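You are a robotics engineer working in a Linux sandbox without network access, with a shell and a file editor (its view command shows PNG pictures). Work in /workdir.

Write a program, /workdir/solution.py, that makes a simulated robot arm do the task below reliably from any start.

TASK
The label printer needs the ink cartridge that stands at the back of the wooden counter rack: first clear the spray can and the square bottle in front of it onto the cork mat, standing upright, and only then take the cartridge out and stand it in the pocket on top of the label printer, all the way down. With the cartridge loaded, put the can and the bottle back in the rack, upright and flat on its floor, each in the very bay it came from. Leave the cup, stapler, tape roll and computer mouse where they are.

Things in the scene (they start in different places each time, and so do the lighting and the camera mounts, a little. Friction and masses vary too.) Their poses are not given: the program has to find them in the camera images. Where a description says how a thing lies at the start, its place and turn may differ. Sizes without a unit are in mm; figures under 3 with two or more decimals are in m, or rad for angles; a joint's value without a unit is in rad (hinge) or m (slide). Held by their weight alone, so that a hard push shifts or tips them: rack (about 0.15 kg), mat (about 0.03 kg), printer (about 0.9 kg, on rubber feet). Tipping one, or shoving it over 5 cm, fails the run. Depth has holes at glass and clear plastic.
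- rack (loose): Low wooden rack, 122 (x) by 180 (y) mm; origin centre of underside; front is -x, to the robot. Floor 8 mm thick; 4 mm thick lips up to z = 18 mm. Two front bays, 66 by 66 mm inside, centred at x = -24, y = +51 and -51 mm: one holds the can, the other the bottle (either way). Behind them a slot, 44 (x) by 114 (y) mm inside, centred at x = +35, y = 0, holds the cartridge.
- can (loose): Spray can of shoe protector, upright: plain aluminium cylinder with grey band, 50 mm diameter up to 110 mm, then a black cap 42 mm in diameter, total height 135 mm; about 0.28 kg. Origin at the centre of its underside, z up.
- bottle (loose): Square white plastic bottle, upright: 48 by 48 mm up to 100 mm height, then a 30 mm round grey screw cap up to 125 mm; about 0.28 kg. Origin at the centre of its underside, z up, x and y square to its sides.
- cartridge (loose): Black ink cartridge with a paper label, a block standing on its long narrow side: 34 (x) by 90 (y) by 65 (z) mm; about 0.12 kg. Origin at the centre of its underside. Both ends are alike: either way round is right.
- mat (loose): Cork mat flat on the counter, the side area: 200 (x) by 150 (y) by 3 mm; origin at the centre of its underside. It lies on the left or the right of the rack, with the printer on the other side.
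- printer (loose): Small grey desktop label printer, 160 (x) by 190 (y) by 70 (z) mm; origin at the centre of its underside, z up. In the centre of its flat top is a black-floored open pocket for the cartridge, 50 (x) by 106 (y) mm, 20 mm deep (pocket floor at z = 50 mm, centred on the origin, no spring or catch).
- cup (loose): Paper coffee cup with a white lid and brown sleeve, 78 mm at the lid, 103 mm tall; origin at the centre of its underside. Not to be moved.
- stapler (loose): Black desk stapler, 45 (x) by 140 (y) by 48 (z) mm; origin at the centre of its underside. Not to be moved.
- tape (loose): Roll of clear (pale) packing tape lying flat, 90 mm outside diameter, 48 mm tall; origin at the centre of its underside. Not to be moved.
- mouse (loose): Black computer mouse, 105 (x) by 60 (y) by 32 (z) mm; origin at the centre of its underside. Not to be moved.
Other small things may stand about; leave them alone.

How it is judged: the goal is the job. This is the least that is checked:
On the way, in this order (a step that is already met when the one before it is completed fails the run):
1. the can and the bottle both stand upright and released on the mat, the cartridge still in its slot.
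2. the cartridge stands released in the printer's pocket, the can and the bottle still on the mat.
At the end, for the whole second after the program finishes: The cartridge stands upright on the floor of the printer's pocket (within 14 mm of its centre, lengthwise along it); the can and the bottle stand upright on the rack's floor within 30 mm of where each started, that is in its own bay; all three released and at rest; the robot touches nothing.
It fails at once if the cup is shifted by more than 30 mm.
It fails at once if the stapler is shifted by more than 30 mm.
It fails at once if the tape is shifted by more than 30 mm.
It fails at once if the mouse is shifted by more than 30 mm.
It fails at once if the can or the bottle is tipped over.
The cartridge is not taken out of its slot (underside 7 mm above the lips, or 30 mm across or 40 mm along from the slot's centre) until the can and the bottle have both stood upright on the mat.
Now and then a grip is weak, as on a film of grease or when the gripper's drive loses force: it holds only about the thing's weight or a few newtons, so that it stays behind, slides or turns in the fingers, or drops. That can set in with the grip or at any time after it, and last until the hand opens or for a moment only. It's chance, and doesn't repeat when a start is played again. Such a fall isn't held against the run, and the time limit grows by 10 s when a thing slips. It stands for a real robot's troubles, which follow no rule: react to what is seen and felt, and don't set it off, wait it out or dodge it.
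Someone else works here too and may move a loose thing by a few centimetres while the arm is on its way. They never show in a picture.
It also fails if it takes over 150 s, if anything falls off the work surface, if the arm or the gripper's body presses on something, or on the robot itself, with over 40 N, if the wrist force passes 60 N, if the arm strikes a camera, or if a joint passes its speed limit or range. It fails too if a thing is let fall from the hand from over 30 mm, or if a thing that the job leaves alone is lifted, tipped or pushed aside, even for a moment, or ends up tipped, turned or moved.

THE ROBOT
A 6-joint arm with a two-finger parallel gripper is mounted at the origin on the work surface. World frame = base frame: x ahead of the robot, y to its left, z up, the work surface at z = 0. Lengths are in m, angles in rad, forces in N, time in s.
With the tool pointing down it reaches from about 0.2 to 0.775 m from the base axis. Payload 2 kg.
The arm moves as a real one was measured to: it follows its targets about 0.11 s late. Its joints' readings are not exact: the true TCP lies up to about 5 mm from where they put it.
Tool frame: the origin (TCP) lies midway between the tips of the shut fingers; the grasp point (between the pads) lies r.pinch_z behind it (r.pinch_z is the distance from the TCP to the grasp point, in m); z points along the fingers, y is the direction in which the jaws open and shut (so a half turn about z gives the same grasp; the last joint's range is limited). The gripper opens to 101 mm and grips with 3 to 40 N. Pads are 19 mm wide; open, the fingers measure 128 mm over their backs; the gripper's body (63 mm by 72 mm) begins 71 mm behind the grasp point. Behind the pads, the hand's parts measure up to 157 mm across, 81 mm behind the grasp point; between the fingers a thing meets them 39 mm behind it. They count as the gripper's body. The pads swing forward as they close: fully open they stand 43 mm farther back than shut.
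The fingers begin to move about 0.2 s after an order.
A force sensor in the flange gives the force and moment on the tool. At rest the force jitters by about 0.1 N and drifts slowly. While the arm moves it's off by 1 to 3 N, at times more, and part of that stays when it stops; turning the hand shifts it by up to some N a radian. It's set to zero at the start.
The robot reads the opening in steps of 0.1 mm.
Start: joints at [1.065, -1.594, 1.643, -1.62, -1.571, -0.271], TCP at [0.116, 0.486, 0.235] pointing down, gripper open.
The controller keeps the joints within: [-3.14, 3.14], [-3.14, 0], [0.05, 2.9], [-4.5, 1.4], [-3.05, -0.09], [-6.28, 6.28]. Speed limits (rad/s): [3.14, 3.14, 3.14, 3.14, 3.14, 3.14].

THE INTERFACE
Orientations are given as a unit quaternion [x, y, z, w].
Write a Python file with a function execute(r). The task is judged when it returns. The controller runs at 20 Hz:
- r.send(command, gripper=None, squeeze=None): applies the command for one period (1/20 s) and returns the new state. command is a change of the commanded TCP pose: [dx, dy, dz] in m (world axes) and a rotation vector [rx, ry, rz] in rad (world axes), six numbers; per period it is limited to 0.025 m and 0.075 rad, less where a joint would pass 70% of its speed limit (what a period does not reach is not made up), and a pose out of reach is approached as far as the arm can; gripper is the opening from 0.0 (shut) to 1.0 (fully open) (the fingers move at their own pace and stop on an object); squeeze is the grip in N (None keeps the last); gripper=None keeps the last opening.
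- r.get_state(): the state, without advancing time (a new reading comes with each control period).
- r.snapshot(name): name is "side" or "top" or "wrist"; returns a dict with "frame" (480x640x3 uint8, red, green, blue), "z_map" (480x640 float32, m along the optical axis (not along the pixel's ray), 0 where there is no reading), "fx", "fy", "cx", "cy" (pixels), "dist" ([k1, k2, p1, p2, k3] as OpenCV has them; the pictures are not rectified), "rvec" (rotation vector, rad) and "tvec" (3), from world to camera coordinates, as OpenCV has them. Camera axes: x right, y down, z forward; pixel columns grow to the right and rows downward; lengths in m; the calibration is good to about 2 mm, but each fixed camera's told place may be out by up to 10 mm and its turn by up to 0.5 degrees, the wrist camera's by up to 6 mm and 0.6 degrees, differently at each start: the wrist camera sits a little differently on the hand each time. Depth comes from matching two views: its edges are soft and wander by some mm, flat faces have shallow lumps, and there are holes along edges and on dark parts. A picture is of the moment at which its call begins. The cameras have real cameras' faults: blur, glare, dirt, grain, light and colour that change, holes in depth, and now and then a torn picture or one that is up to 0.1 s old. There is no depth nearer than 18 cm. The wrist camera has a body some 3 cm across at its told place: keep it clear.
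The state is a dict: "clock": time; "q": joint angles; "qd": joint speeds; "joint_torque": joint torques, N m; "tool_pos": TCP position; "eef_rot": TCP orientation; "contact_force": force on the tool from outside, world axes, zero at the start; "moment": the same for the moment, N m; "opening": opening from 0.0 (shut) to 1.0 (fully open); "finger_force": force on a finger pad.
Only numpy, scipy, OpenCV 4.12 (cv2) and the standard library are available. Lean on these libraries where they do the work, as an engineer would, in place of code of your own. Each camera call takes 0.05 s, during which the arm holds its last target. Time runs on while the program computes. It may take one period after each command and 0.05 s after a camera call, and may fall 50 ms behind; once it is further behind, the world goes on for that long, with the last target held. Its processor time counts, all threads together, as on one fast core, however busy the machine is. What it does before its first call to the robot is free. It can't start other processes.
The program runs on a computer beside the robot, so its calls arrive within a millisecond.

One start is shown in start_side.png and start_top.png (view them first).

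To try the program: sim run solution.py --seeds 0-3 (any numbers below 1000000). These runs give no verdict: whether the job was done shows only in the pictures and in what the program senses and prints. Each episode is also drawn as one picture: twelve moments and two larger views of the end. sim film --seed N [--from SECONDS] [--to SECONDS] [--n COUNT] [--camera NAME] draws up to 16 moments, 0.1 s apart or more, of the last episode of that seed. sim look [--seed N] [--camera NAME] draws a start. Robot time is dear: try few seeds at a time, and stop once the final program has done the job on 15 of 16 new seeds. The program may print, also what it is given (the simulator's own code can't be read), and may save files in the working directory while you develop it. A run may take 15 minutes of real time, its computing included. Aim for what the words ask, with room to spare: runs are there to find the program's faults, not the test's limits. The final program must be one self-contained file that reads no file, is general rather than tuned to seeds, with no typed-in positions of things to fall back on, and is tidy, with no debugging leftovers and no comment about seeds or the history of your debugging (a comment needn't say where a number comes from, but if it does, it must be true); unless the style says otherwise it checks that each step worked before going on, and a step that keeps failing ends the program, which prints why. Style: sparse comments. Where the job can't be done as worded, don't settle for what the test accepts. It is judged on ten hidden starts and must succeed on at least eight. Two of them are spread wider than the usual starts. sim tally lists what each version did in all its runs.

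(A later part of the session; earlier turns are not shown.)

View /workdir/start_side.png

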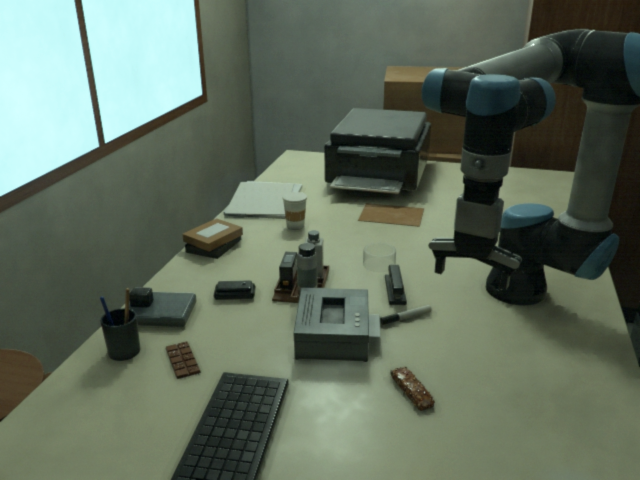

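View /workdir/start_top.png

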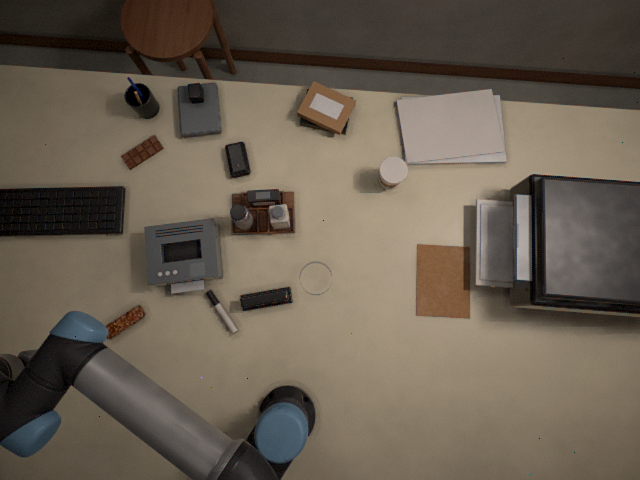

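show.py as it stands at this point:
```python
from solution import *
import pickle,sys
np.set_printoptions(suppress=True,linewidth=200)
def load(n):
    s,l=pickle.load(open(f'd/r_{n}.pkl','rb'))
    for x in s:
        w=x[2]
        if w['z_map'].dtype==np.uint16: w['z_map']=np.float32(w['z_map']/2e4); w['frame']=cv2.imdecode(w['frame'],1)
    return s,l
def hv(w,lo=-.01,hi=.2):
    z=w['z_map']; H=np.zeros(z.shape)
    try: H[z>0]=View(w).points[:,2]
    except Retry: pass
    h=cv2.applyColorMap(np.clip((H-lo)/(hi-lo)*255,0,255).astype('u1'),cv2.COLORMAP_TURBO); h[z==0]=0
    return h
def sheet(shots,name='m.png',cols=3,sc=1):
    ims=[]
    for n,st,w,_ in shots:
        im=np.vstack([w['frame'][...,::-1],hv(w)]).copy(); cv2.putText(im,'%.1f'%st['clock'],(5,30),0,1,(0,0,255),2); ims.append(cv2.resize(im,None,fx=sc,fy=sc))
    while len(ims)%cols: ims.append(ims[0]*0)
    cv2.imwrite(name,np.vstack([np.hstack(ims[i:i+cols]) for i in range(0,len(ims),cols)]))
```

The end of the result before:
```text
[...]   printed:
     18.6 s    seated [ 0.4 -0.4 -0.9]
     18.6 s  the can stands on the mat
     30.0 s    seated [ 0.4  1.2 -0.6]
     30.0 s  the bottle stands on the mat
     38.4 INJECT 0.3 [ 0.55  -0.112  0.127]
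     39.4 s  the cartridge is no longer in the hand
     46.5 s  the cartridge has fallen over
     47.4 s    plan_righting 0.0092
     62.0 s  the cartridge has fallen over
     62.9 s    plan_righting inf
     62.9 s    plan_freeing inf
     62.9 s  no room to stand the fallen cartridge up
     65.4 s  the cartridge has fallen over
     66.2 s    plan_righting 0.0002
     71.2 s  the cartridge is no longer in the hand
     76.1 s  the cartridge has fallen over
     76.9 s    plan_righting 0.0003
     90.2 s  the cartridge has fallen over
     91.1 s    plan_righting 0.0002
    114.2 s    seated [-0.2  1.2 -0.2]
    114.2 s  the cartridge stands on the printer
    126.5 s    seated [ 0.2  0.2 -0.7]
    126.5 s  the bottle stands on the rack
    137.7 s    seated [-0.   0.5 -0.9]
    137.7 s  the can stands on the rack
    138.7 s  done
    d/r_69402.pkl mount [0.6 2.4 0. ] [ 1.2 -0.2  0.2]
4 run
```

```bash
cd /workdir; sed -n '/^seed 2/,/^seed 6/p' o.txt | sed -n 18,42p; python3 -c "
from show import *
s,l=load(65416)
for st,c,k in l:
  t=st['clock']
  if 35<t<40.3 and int(t*20)%3==0 or 44<t<48 and int(t*20)%2==0: print(round(t,2),st['tool_pos'].round(3),st['contact_force'].round(1),round(st['opening']*101,1),round(st['finger_force'],1),k)
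sheet([x for x in s if 34<x[1]['clock']<53][:12],'m2.png',cols=6,sc=.5)
s,l=load(69402); sheet([x for x in s if 41<x[1]['clock']<104][:32],cols=8,sc=.38)
"; sim film --seed 8 --from 47 --to 60 --n 16 --camera wrist
```

View /workdir/m.png

View /workdir/m2.png

```text
     29.8 s    seated [0.3 1.2 0.6]
     29.8 s  the can stands on the mat
     36.2 s    in hand [ 0.   0.  33.1] -0.4
     40.1 s  the grip on the cartridge is weak
     47.9 s  the cartridge is no longer in the hand
     56.3 s    in hand [-0.1  0.  29. ] 0.5
     58.5 s    in hand [-0.9  0.  27.2] 1.7
     58.6 s    printer 3.9
     59.1 s    in hand [-0.6  0.  27.9] 0.9
     59.2 s    printer 0.3
     61.2 s    down at 1.3
     62.8 s    seated [0.5 0.3 0.9]
     62.8 s  the cartridge stands on the printer
     68.1 s    in hand [-0.4  0.  84.5] -0.1
     70.0 s    in hand [-0.2  0.  76.5] -0.6
     70.1 s    rack 0.4
     70.8 s    in hand [-0.7  0.  84. ] 0.1
     70.9 s    rack 0.4
     72.5 s    down at 1.2
     74.1 s    seated [ 1.2 -0.4  0.6]
     74.1 s  the can stands on the rack
     79.5 s    in hand [ 1.3  0.  73.8] -0.3
     81.8 s    in hand [ 1.6  0.  74.3] -0.6
     81.8 s    rack 0.9
     82.6 s    in hand [ 2.   0.  73.4] -1.1
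35.12 [0.713 0.036 0.05 ] [-0.3 -0.3 -2.8] 33.5 29.2 {}
35.27 [0.713 0.036 0.066] [ 0.6 -1.2 -1.4] 33.5 29.2 {}
35.42 [0.713 0.036 0.084] [-1.3 -0.  -1.3] 33.5 29.2 {}
35.57 [0.713 0.036 0.101] [-0.  -0.1 -2.9] 33.5 29.2 {}
35.72 [0.713 0.036 0.114] [ 0.2 -0.5 -1.8] 33.9 9.4 {}
35.87 [0.713 0.036 0.122] [ 0.6  0.1 -1.8] 33.2 38.6 {}
36.02 [0.713 0.036 0.124] [ 0.4 -0.1 -1.9] 33.2 38.6 {}
36.32 [0.713 0.036 0.124] [ 0.   0.1 -1.9] 33.2 38.6 {}
36.47 [0.713 0.036 0.123] [-0.8 -0.5 -1.5] 33.2 38.6 {}
36.62 [0.713 0.036 0.121] [-0.5 -1.  -1.7] 33.2 38.6 {}
36.77 [0.713 0.036 0.119] [ 0.1 -0.  -1.5] 33.2 38.6 {}
36.92 [0.713 0.036 0.116] [ 0.2 -0.6 -1. ] 33.2 38.6 {}
37.07 [0.713 0.036 0.112] [ 0.7  0.2 -1.3] 33.2 38.6 {}
37.22 [0.713 0.036 0.107] [-0.   0.2 -1.8] 33.2 38.6 {}
37.37 [0.713 0.036 0.102] [ 0.1  0.5 -0.7] 33.2 38.6 {}
37.52 [0.713 0.036 0.096] [-0.1 -0.3 -0.6] 33.2 38.6 {}
37.67 [0.713 0.036 0.091] [-0.1 -0.3 -0.4] 33.2 38.6 {}
37.82 [0.713 0.036 0.085] [ 0.6 -0.7 -0.8] 33.2 38.6 {}
37.97 [0.713 0.036 0.079] [ 0.   0.  -0.1] 33.2 38.6 {}
38.12 [0.713 0.036 0.073] [ 0.4 -0.5 -2.3] 33.2 38.6 {}
38.27 [0.713 0.036 0.067] [-0.6 -1.4 -0.7] 33.2 38.6 {}
38.42 [0.713 0.036 0.062] [-0. -1. -1.] 33.2 38.6 {}
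38.57 [0.713 0.036 0.057] [ 0.1 -0.2 -1.4] 33.2 38.6 {}
38.72 [0.713 0.036 0.053] [-0.5 -0.3 -1.1] 33.2 38.6 {}
38.87 [0.713 0.036 0.05 ] [-0.1 -0.2 -0.9] 33.2 38.6 {}
39.02 [0.713 0.036 0.047] [ 0.1 -0.1 -1.1] 33.2 38.6 {}
39.17 [0.713 0.036 0.045] [-0.3 -0.1 -1.7] 33.2 38.6 {}
39.32 [0.713 0.036 0.044] [-0.6 -0.8 -1.6] 33.2 38.6 {}
39.47 [0.713 0.036 0.043] [-0.1 -0.9 -1.9] 33.2 38.6 {}
39.62 [0.713 0.036 0.041] [-0.2 -1.1 -1.4] 33.2 38.6 {}
39.77 [0.713 0.036 0.04 ] [-1.8 -0.8  6. ] 33.2 39.6 {}
39.92 [0.713 0.036 0.04 ] [-0.3 -0.  -1. ] 33.2 38.8 {}
40.07 [0.713 0.036 0.04 ] [-0.6 -0.5 -0.7] 33.2 38.8 {}
40.22 [0.713 0.036 0.04 ] [-0.6 -0.3 -0.8] 33.2 38.8 {}
44.02 [0.714 0.083 0.187] [ 0.3 -1.1 -0.7] 70.0 0.0 {}
44.12 [0.714 0.083 0.187] [ 0.1 -1.2 -0.9] 70.0 0.0 {'gripper': np.float64(0.6930693069306931), 'squeeze': 30.0}
44.22 [0.714 0.082 0.187] [-0.7 -0.5 -0.4] 70.0 0.0 {}
44.32 [0.714 0.076 0.185] [-0.9  0.9  0.8] 70.0 0.0 {}
44.42 [0.714 0.063 0.181] [-1.4  0.7  0.6] 70.0 0.0 {}
44.52 [0.714 0.048 0.176] [-0.8 -1.   0.1] 70.0 0.0 {}
44.62 [0.714 0.038 0.173] [ 0.  -0.6 -0.3] 70.0 0.0 {}
44.72 [0.715 0.036 0.17 ] [ 0.6 -0.6  1. ] 70.0 0.0 {}
44.82 [0.715 0.035 0.16 ] [-0.3 -0.   1.3] 70.0 0.0 {}
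44.92 [0.715 0.035 0.144] [-0.9 -1.3  0.5] 70.0 0.0 {}
45.02 [0.715 0.035 0.127] [-1.1 -0.2 -1.3] 70.0 0.0 {}
45.12 [0.714 0.035 0.114] [-0.7  1.  -0.9] 70.0 0.0 {}
45.22 [0.714 0.035 0.109] [-0.7 -0.6  0. ] 70.0 0.0 {}
45.32 [0.714 0.035 0.108] [-0.2 -0.3  0.3] 70.0 0.0 {}
45.52 [0.715 0.035 0.107] [-0.1 -0.3  0.4] 70.0 0.0 {}
45.62 [0.715 0.035 0.105] [-0.1 -1.3  1.3] 70.0 0.0 {}
45.72 [0.715 0.035 0.098] [ 0.5 -0.5  0.8] 70.0 0.0 {}
45.82 [0.714 0.035 0.087] [-1.2  0.4  0.7] 70.0 0.0 {}
45.92 [0.714 0.035 0.074] [-0.7 -0.9 -0.5] 70.0 0.0 {}
46.02 [0.714 0.035 0.06 ] [-0.4 -0.7  0.2] 70.0 0.0 {}
46.12 [0.714 0.035 0.048] [-1.  -0.7 -0.8] 70.0 0.0 {}
46.22 [0.713 0.035 0.039] [ 0.4 -0.6 -0.5] 70.0 0.0 {}
46.32 [0.713 0.035 0.034] [-0.1 -0.5 -1.5] 70.0 0.0 {'gripper': 0.0, 'squeeze': 30.0}
46.42 [0.713 0.035 0.033] [-0.2  0.3  0.3] 70.0 0.0 {}
46.52 [0.713 0.035 0.033] [0.2 0.2 0.1] 64.9 0.0 {}
46.62 [0.713 0.035 0.033] [ 0.3  0.2 -0. ] 52.3 0.0 {}
46.72 [0.713 0.035 0.033] [0.3 0.2 0.1] 39.6 0.0 {}
46.82 [0.714 0.035 0.033] [ 0.5 -0.1  2.1] 33.5 29.7 {}
46.92 [0.714 0.035 0.033] [ 0.9 -0.1  1.8] 33.5 29.6 {}
47.02 [0.713 0.035 0.033] [ 1.  -0.7 -0.5] 34.0 3.9 {}
47.12 [0.713 0.035 0.036] [-0.3 -0.4 -2.1] 34.0 2.7 {}
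47.22 [0.713 0.035 0.042] [-0.1 -0.1 -1.3] 34.0 2.2 {}
47.32 [0.713 0.035 0.051] [ 0.7 -0.7 -0.7] 34.0 2.7 {}
47.42 [0.713 0.035 0.061] [ 0.2 -1.  -0.4] 33.9 2.7 {}
47.52 [0.713 0.035 0.072] [-1.3 -0.7  0.1] 24.8 0.0 {}
47.62 [0.714 0.035 0.082] [-0.1 -0.5 -0.1] 4.4 0.0 {}
47.72 [0.714 0.035 0.084] [ 0.1 -0.5  0. ] 0.0 0.0 {}
47.82 [0.714 0.035 0.084] [-0.4 -0.5 -0.2] -0.0 0.0 {}
47.92 [0.713 0.035 0.084] [ 0.2  0.1 -0.2] -0.0 0.0 {}
picture: /workdir/pics/part_1_8.png
```

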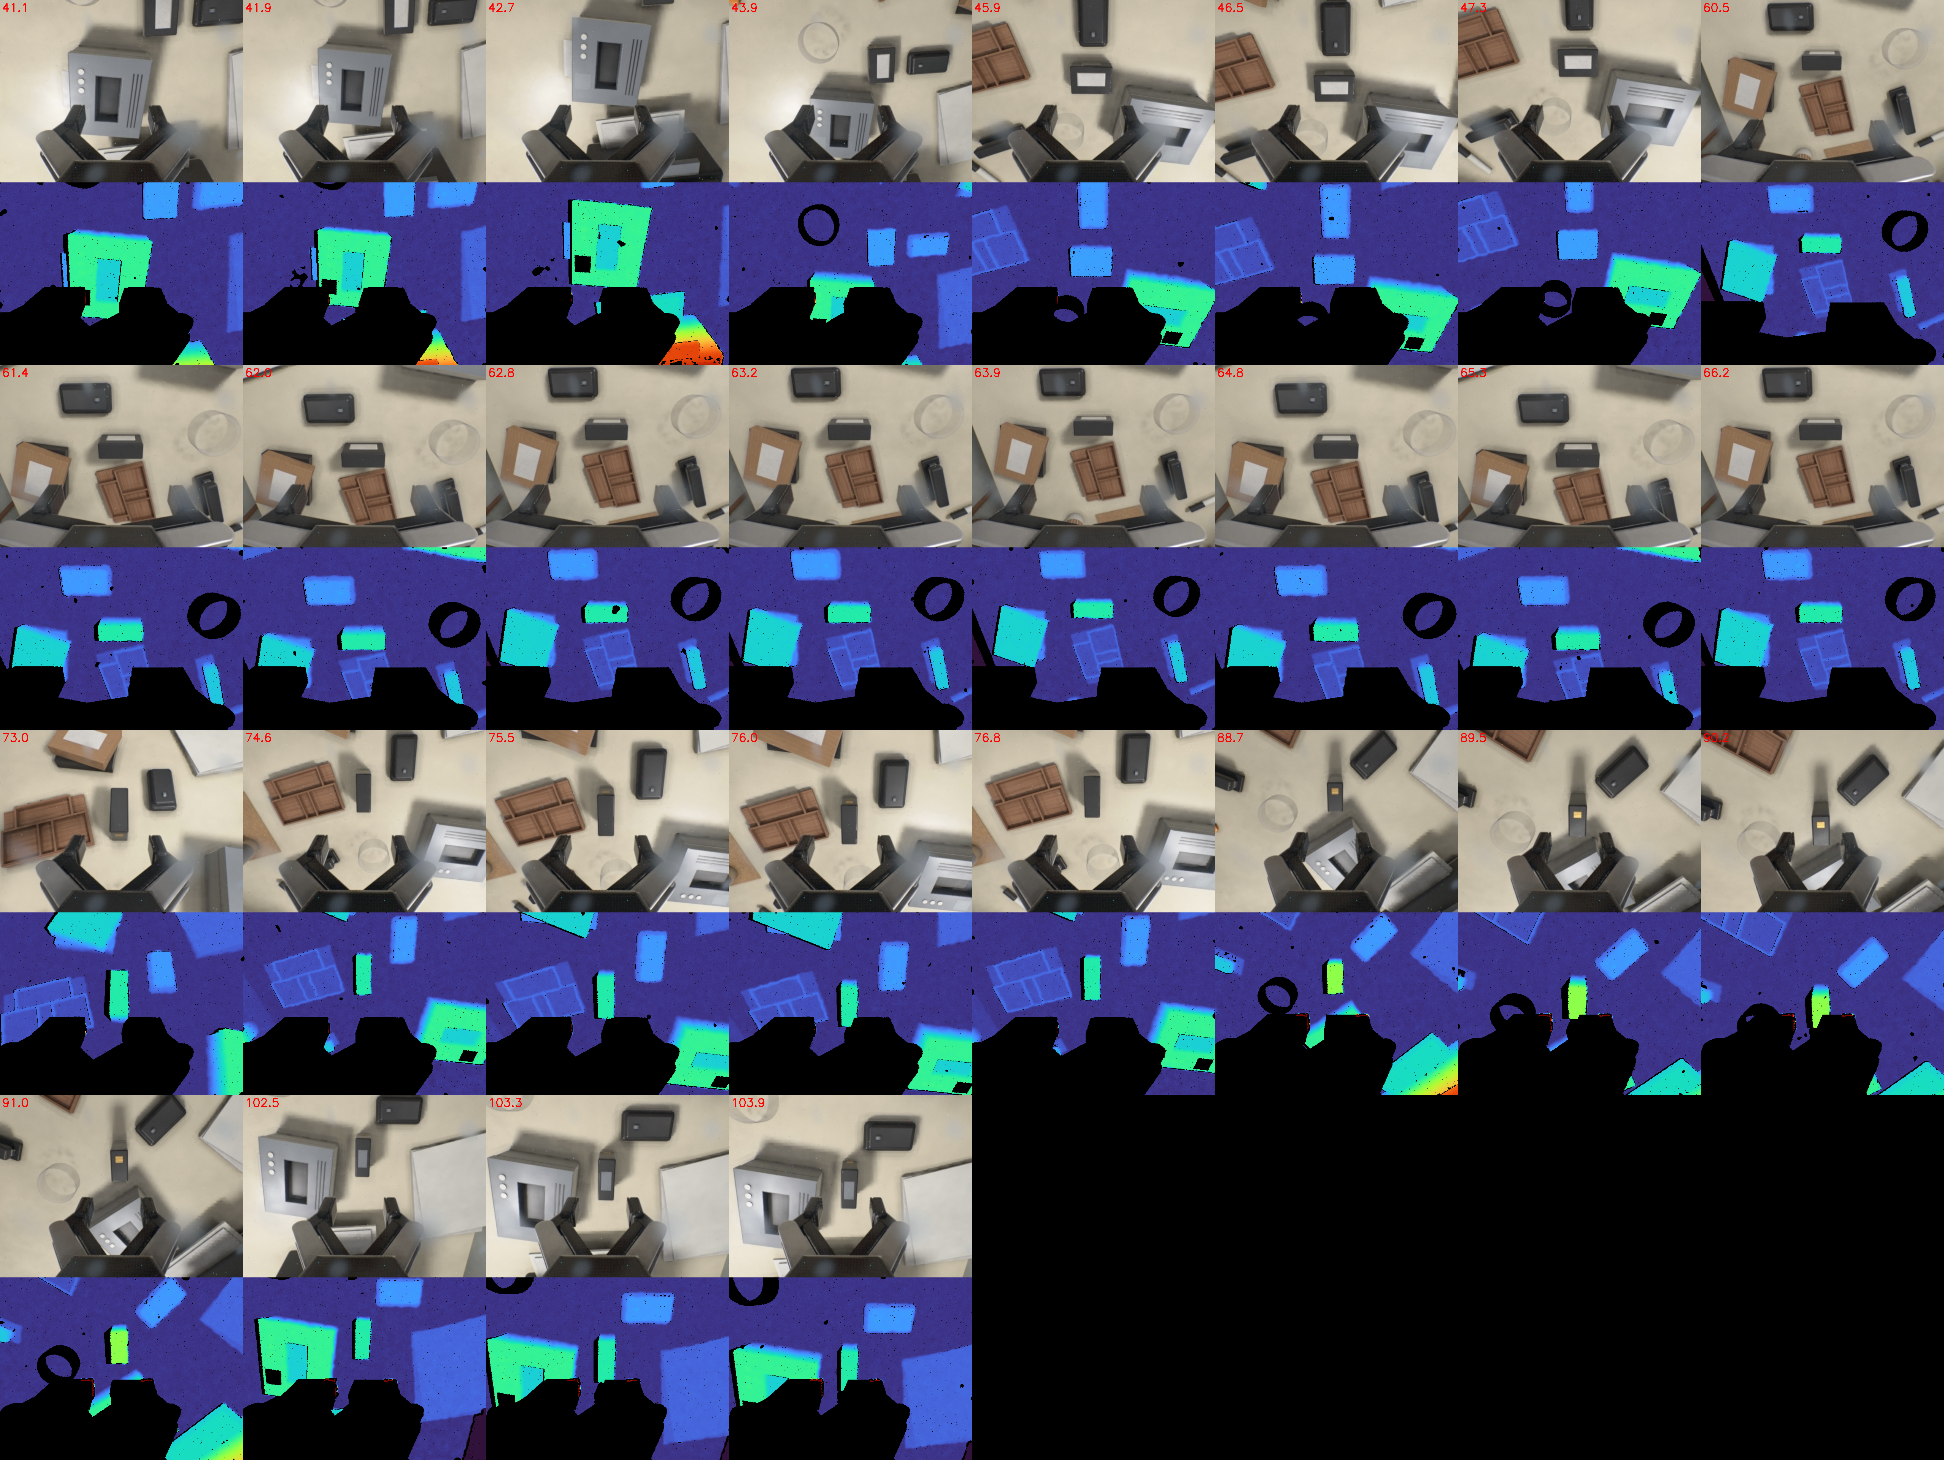

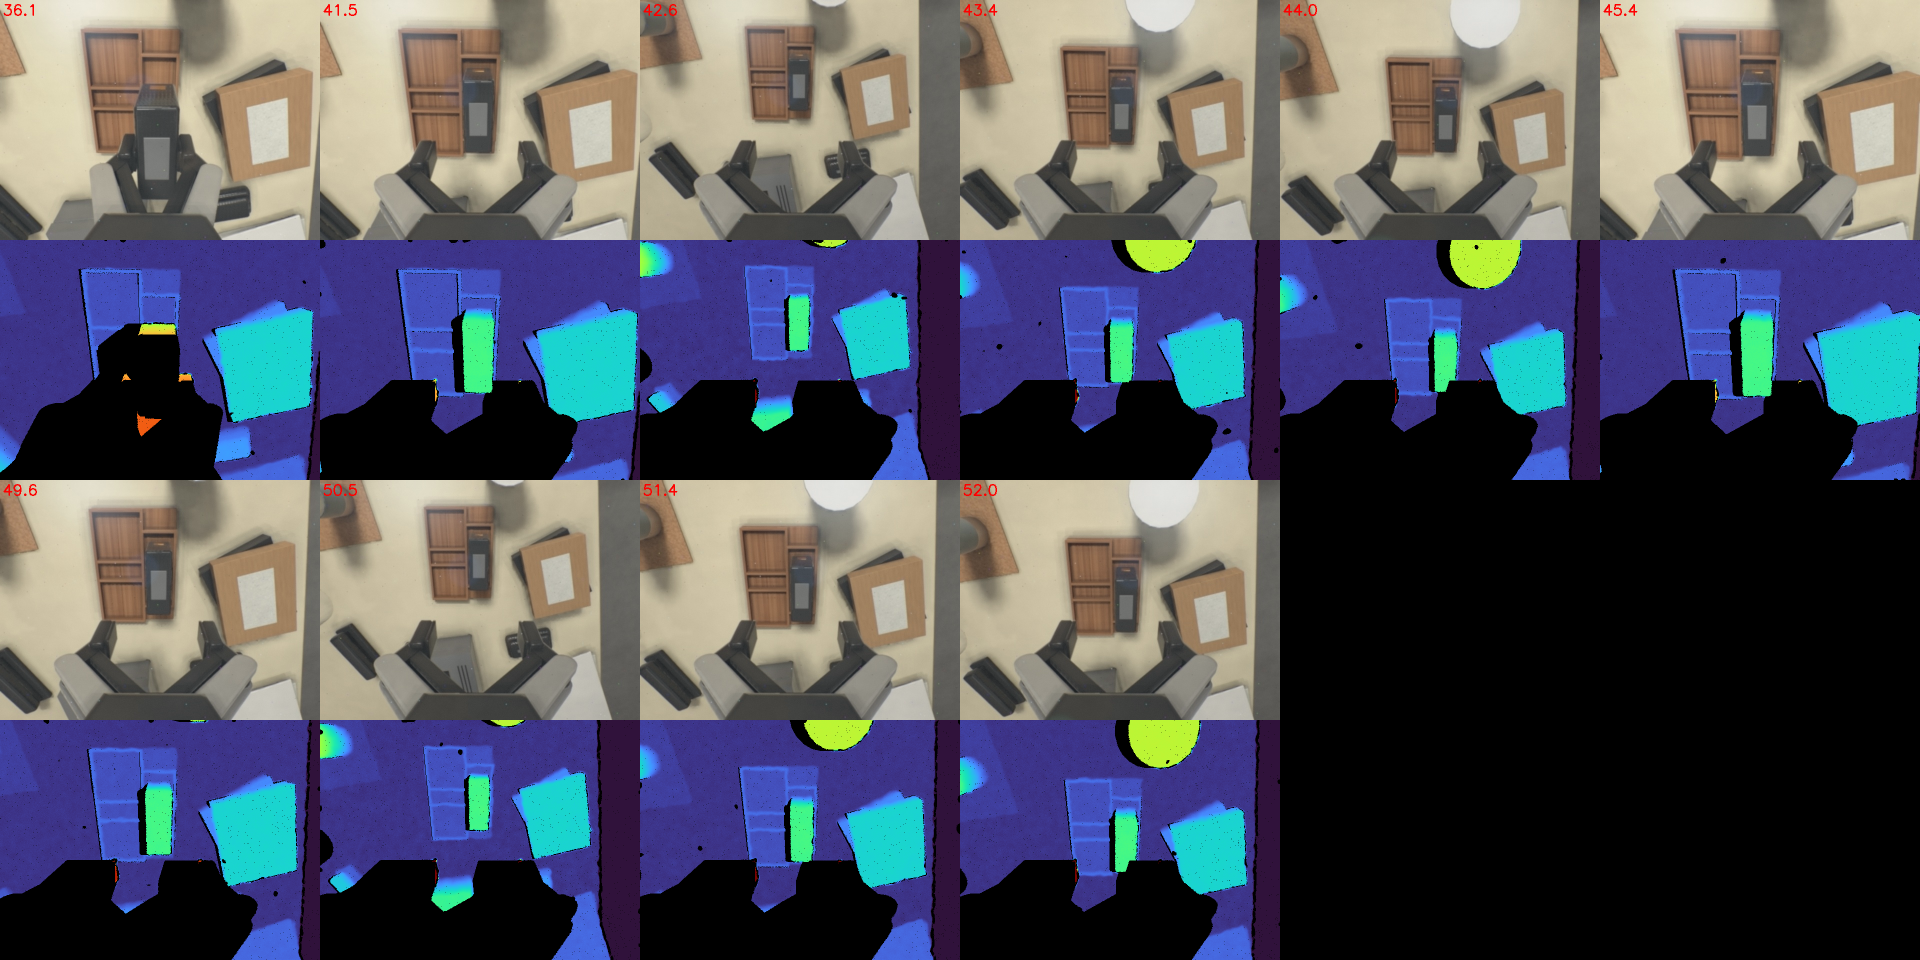

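```bash
cd /workdir; cat > t8.py <<'E'
from show import *
s,l=load(69402); ims=[]
j=Job(type('r',(),{'get_state':lambda self:l[0][0],'snapshot':lambda self,n:s[0][2]})()); j.overview(); it=j.cartridge
for _,st,w,d in s:
    if 43<st['clock']<62.5 or 89<st['clock']<91.5 or 103<st['clock']<104:
        v=View(w,d['target'][:3,:3]@d['mount']); P=d['poses']['cartridge']
        T=find_item(v,it,P[:2,3],.2,j.clutter,True)
        if T[:3,2]@(v.eye-T[:3,3])<0: T=T@pose(z=it.height)@turn([np.pi,0,0])
        it.pose=T
        pts=np.array([[[x,0,.065,1] for x in np.arange(-.04,.041,.008)]])
        print(round(st['clock'],1),P[:3,2].round(2),T[:3,2].round(2),shows_label(v,it),v.colours((pts@T.T)[...,:3]).mean(-1).round())
        uv=v.project((pts@T.T)[...,:3])[0][0]; im=w['frame'][...,::-1].copy()
        for u in uv: im[int(u[1]),int(u[0])]=(0,0,255)
        c=uv[5].astype(int); ims.append(cv2.resize(cv2.getRectSubPix(im,(160,160),(int(c[0]),int(c[1]))),None,fx=2.4,fy=2.4))
while len(ims)%5: ims.append(ims[0]*0)
cv2.imwrite('m.png',np.vstack([np.hstack(ims[i:i+5]) for i in range(0,len(ims),5)]))
E
python3 t8.py
```

View /workdir/m.png

```text
43.9 [-0.  0.  1.] [-1.    0.07 -0.01] False [[ 88.  99. 108. 111. 113. 114. 117. 116. 114. 115. 116.]]
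45.9 [ 1.   -0.07  0.01] [ 1.   -0.08  0.  ] False [[78. 69. 68. 85. 83. 84. 84. 85. 71. 72. 73.]]
46.5 [ 1.   -0.08  0.  ] [ 1.   -0.08  0.  ] False [[64. 64. 62. 82. 79. 78. 79. 81. 65. 66. 70.]]
47.3 [-1.    0.08 -0.  ] [ 1.   -0.07 -0.  ] False [[84. 81. 80. 92. 90. 91. 91. 94. 87. 88. 90.]]
60.5 [-0.  0.  1.] [0. 0. 1.] False [[56. 57. 57. 58. 57. 57. 57. 57. 56. 57. 58.]]
61.4 [0. 0. 1.] [0. 0. 1.] False [[56. 57. 57. 58. 59. 58. 59. 59. 60. 59. 60.]]
62.0 [0. 0. 1.] [0. 0. 1.] False [[55. 57. 57. 58. 59. 61. 59. 60. 60. 61. 62.]]
89.5 [0.74 0.68 0.  ] [0.77 0.64 0.01] False [[60. 70. 71. 71. 72. 75. 77. 75. 74. 68. 71.]]
90.2 [0.76 0.65 0.01] [ 0.73  0.68 -0.01] False [[61. 65. 66. 67. 69. 69. 70. 69. 68. 63. 69.]]
91.0 [-0.73 -0.68  0.  ] [0.75 0.66 0.01] False [[70. 86. 89. 90. 90. 92. 91. 90. 86. 82. 83.]]
103.3 [0. 0. 1.] [0. 0. 1.] True [[ 77.  76.  77. 137. 139. 139. 139. 136.  72.  74.  72.]]
103.9 [0. 0. 1.] [0. 0. 1.] True [[ 79.  77.  78. 139. 141. 142. 140. 139.  75.  75.  75.]]
```

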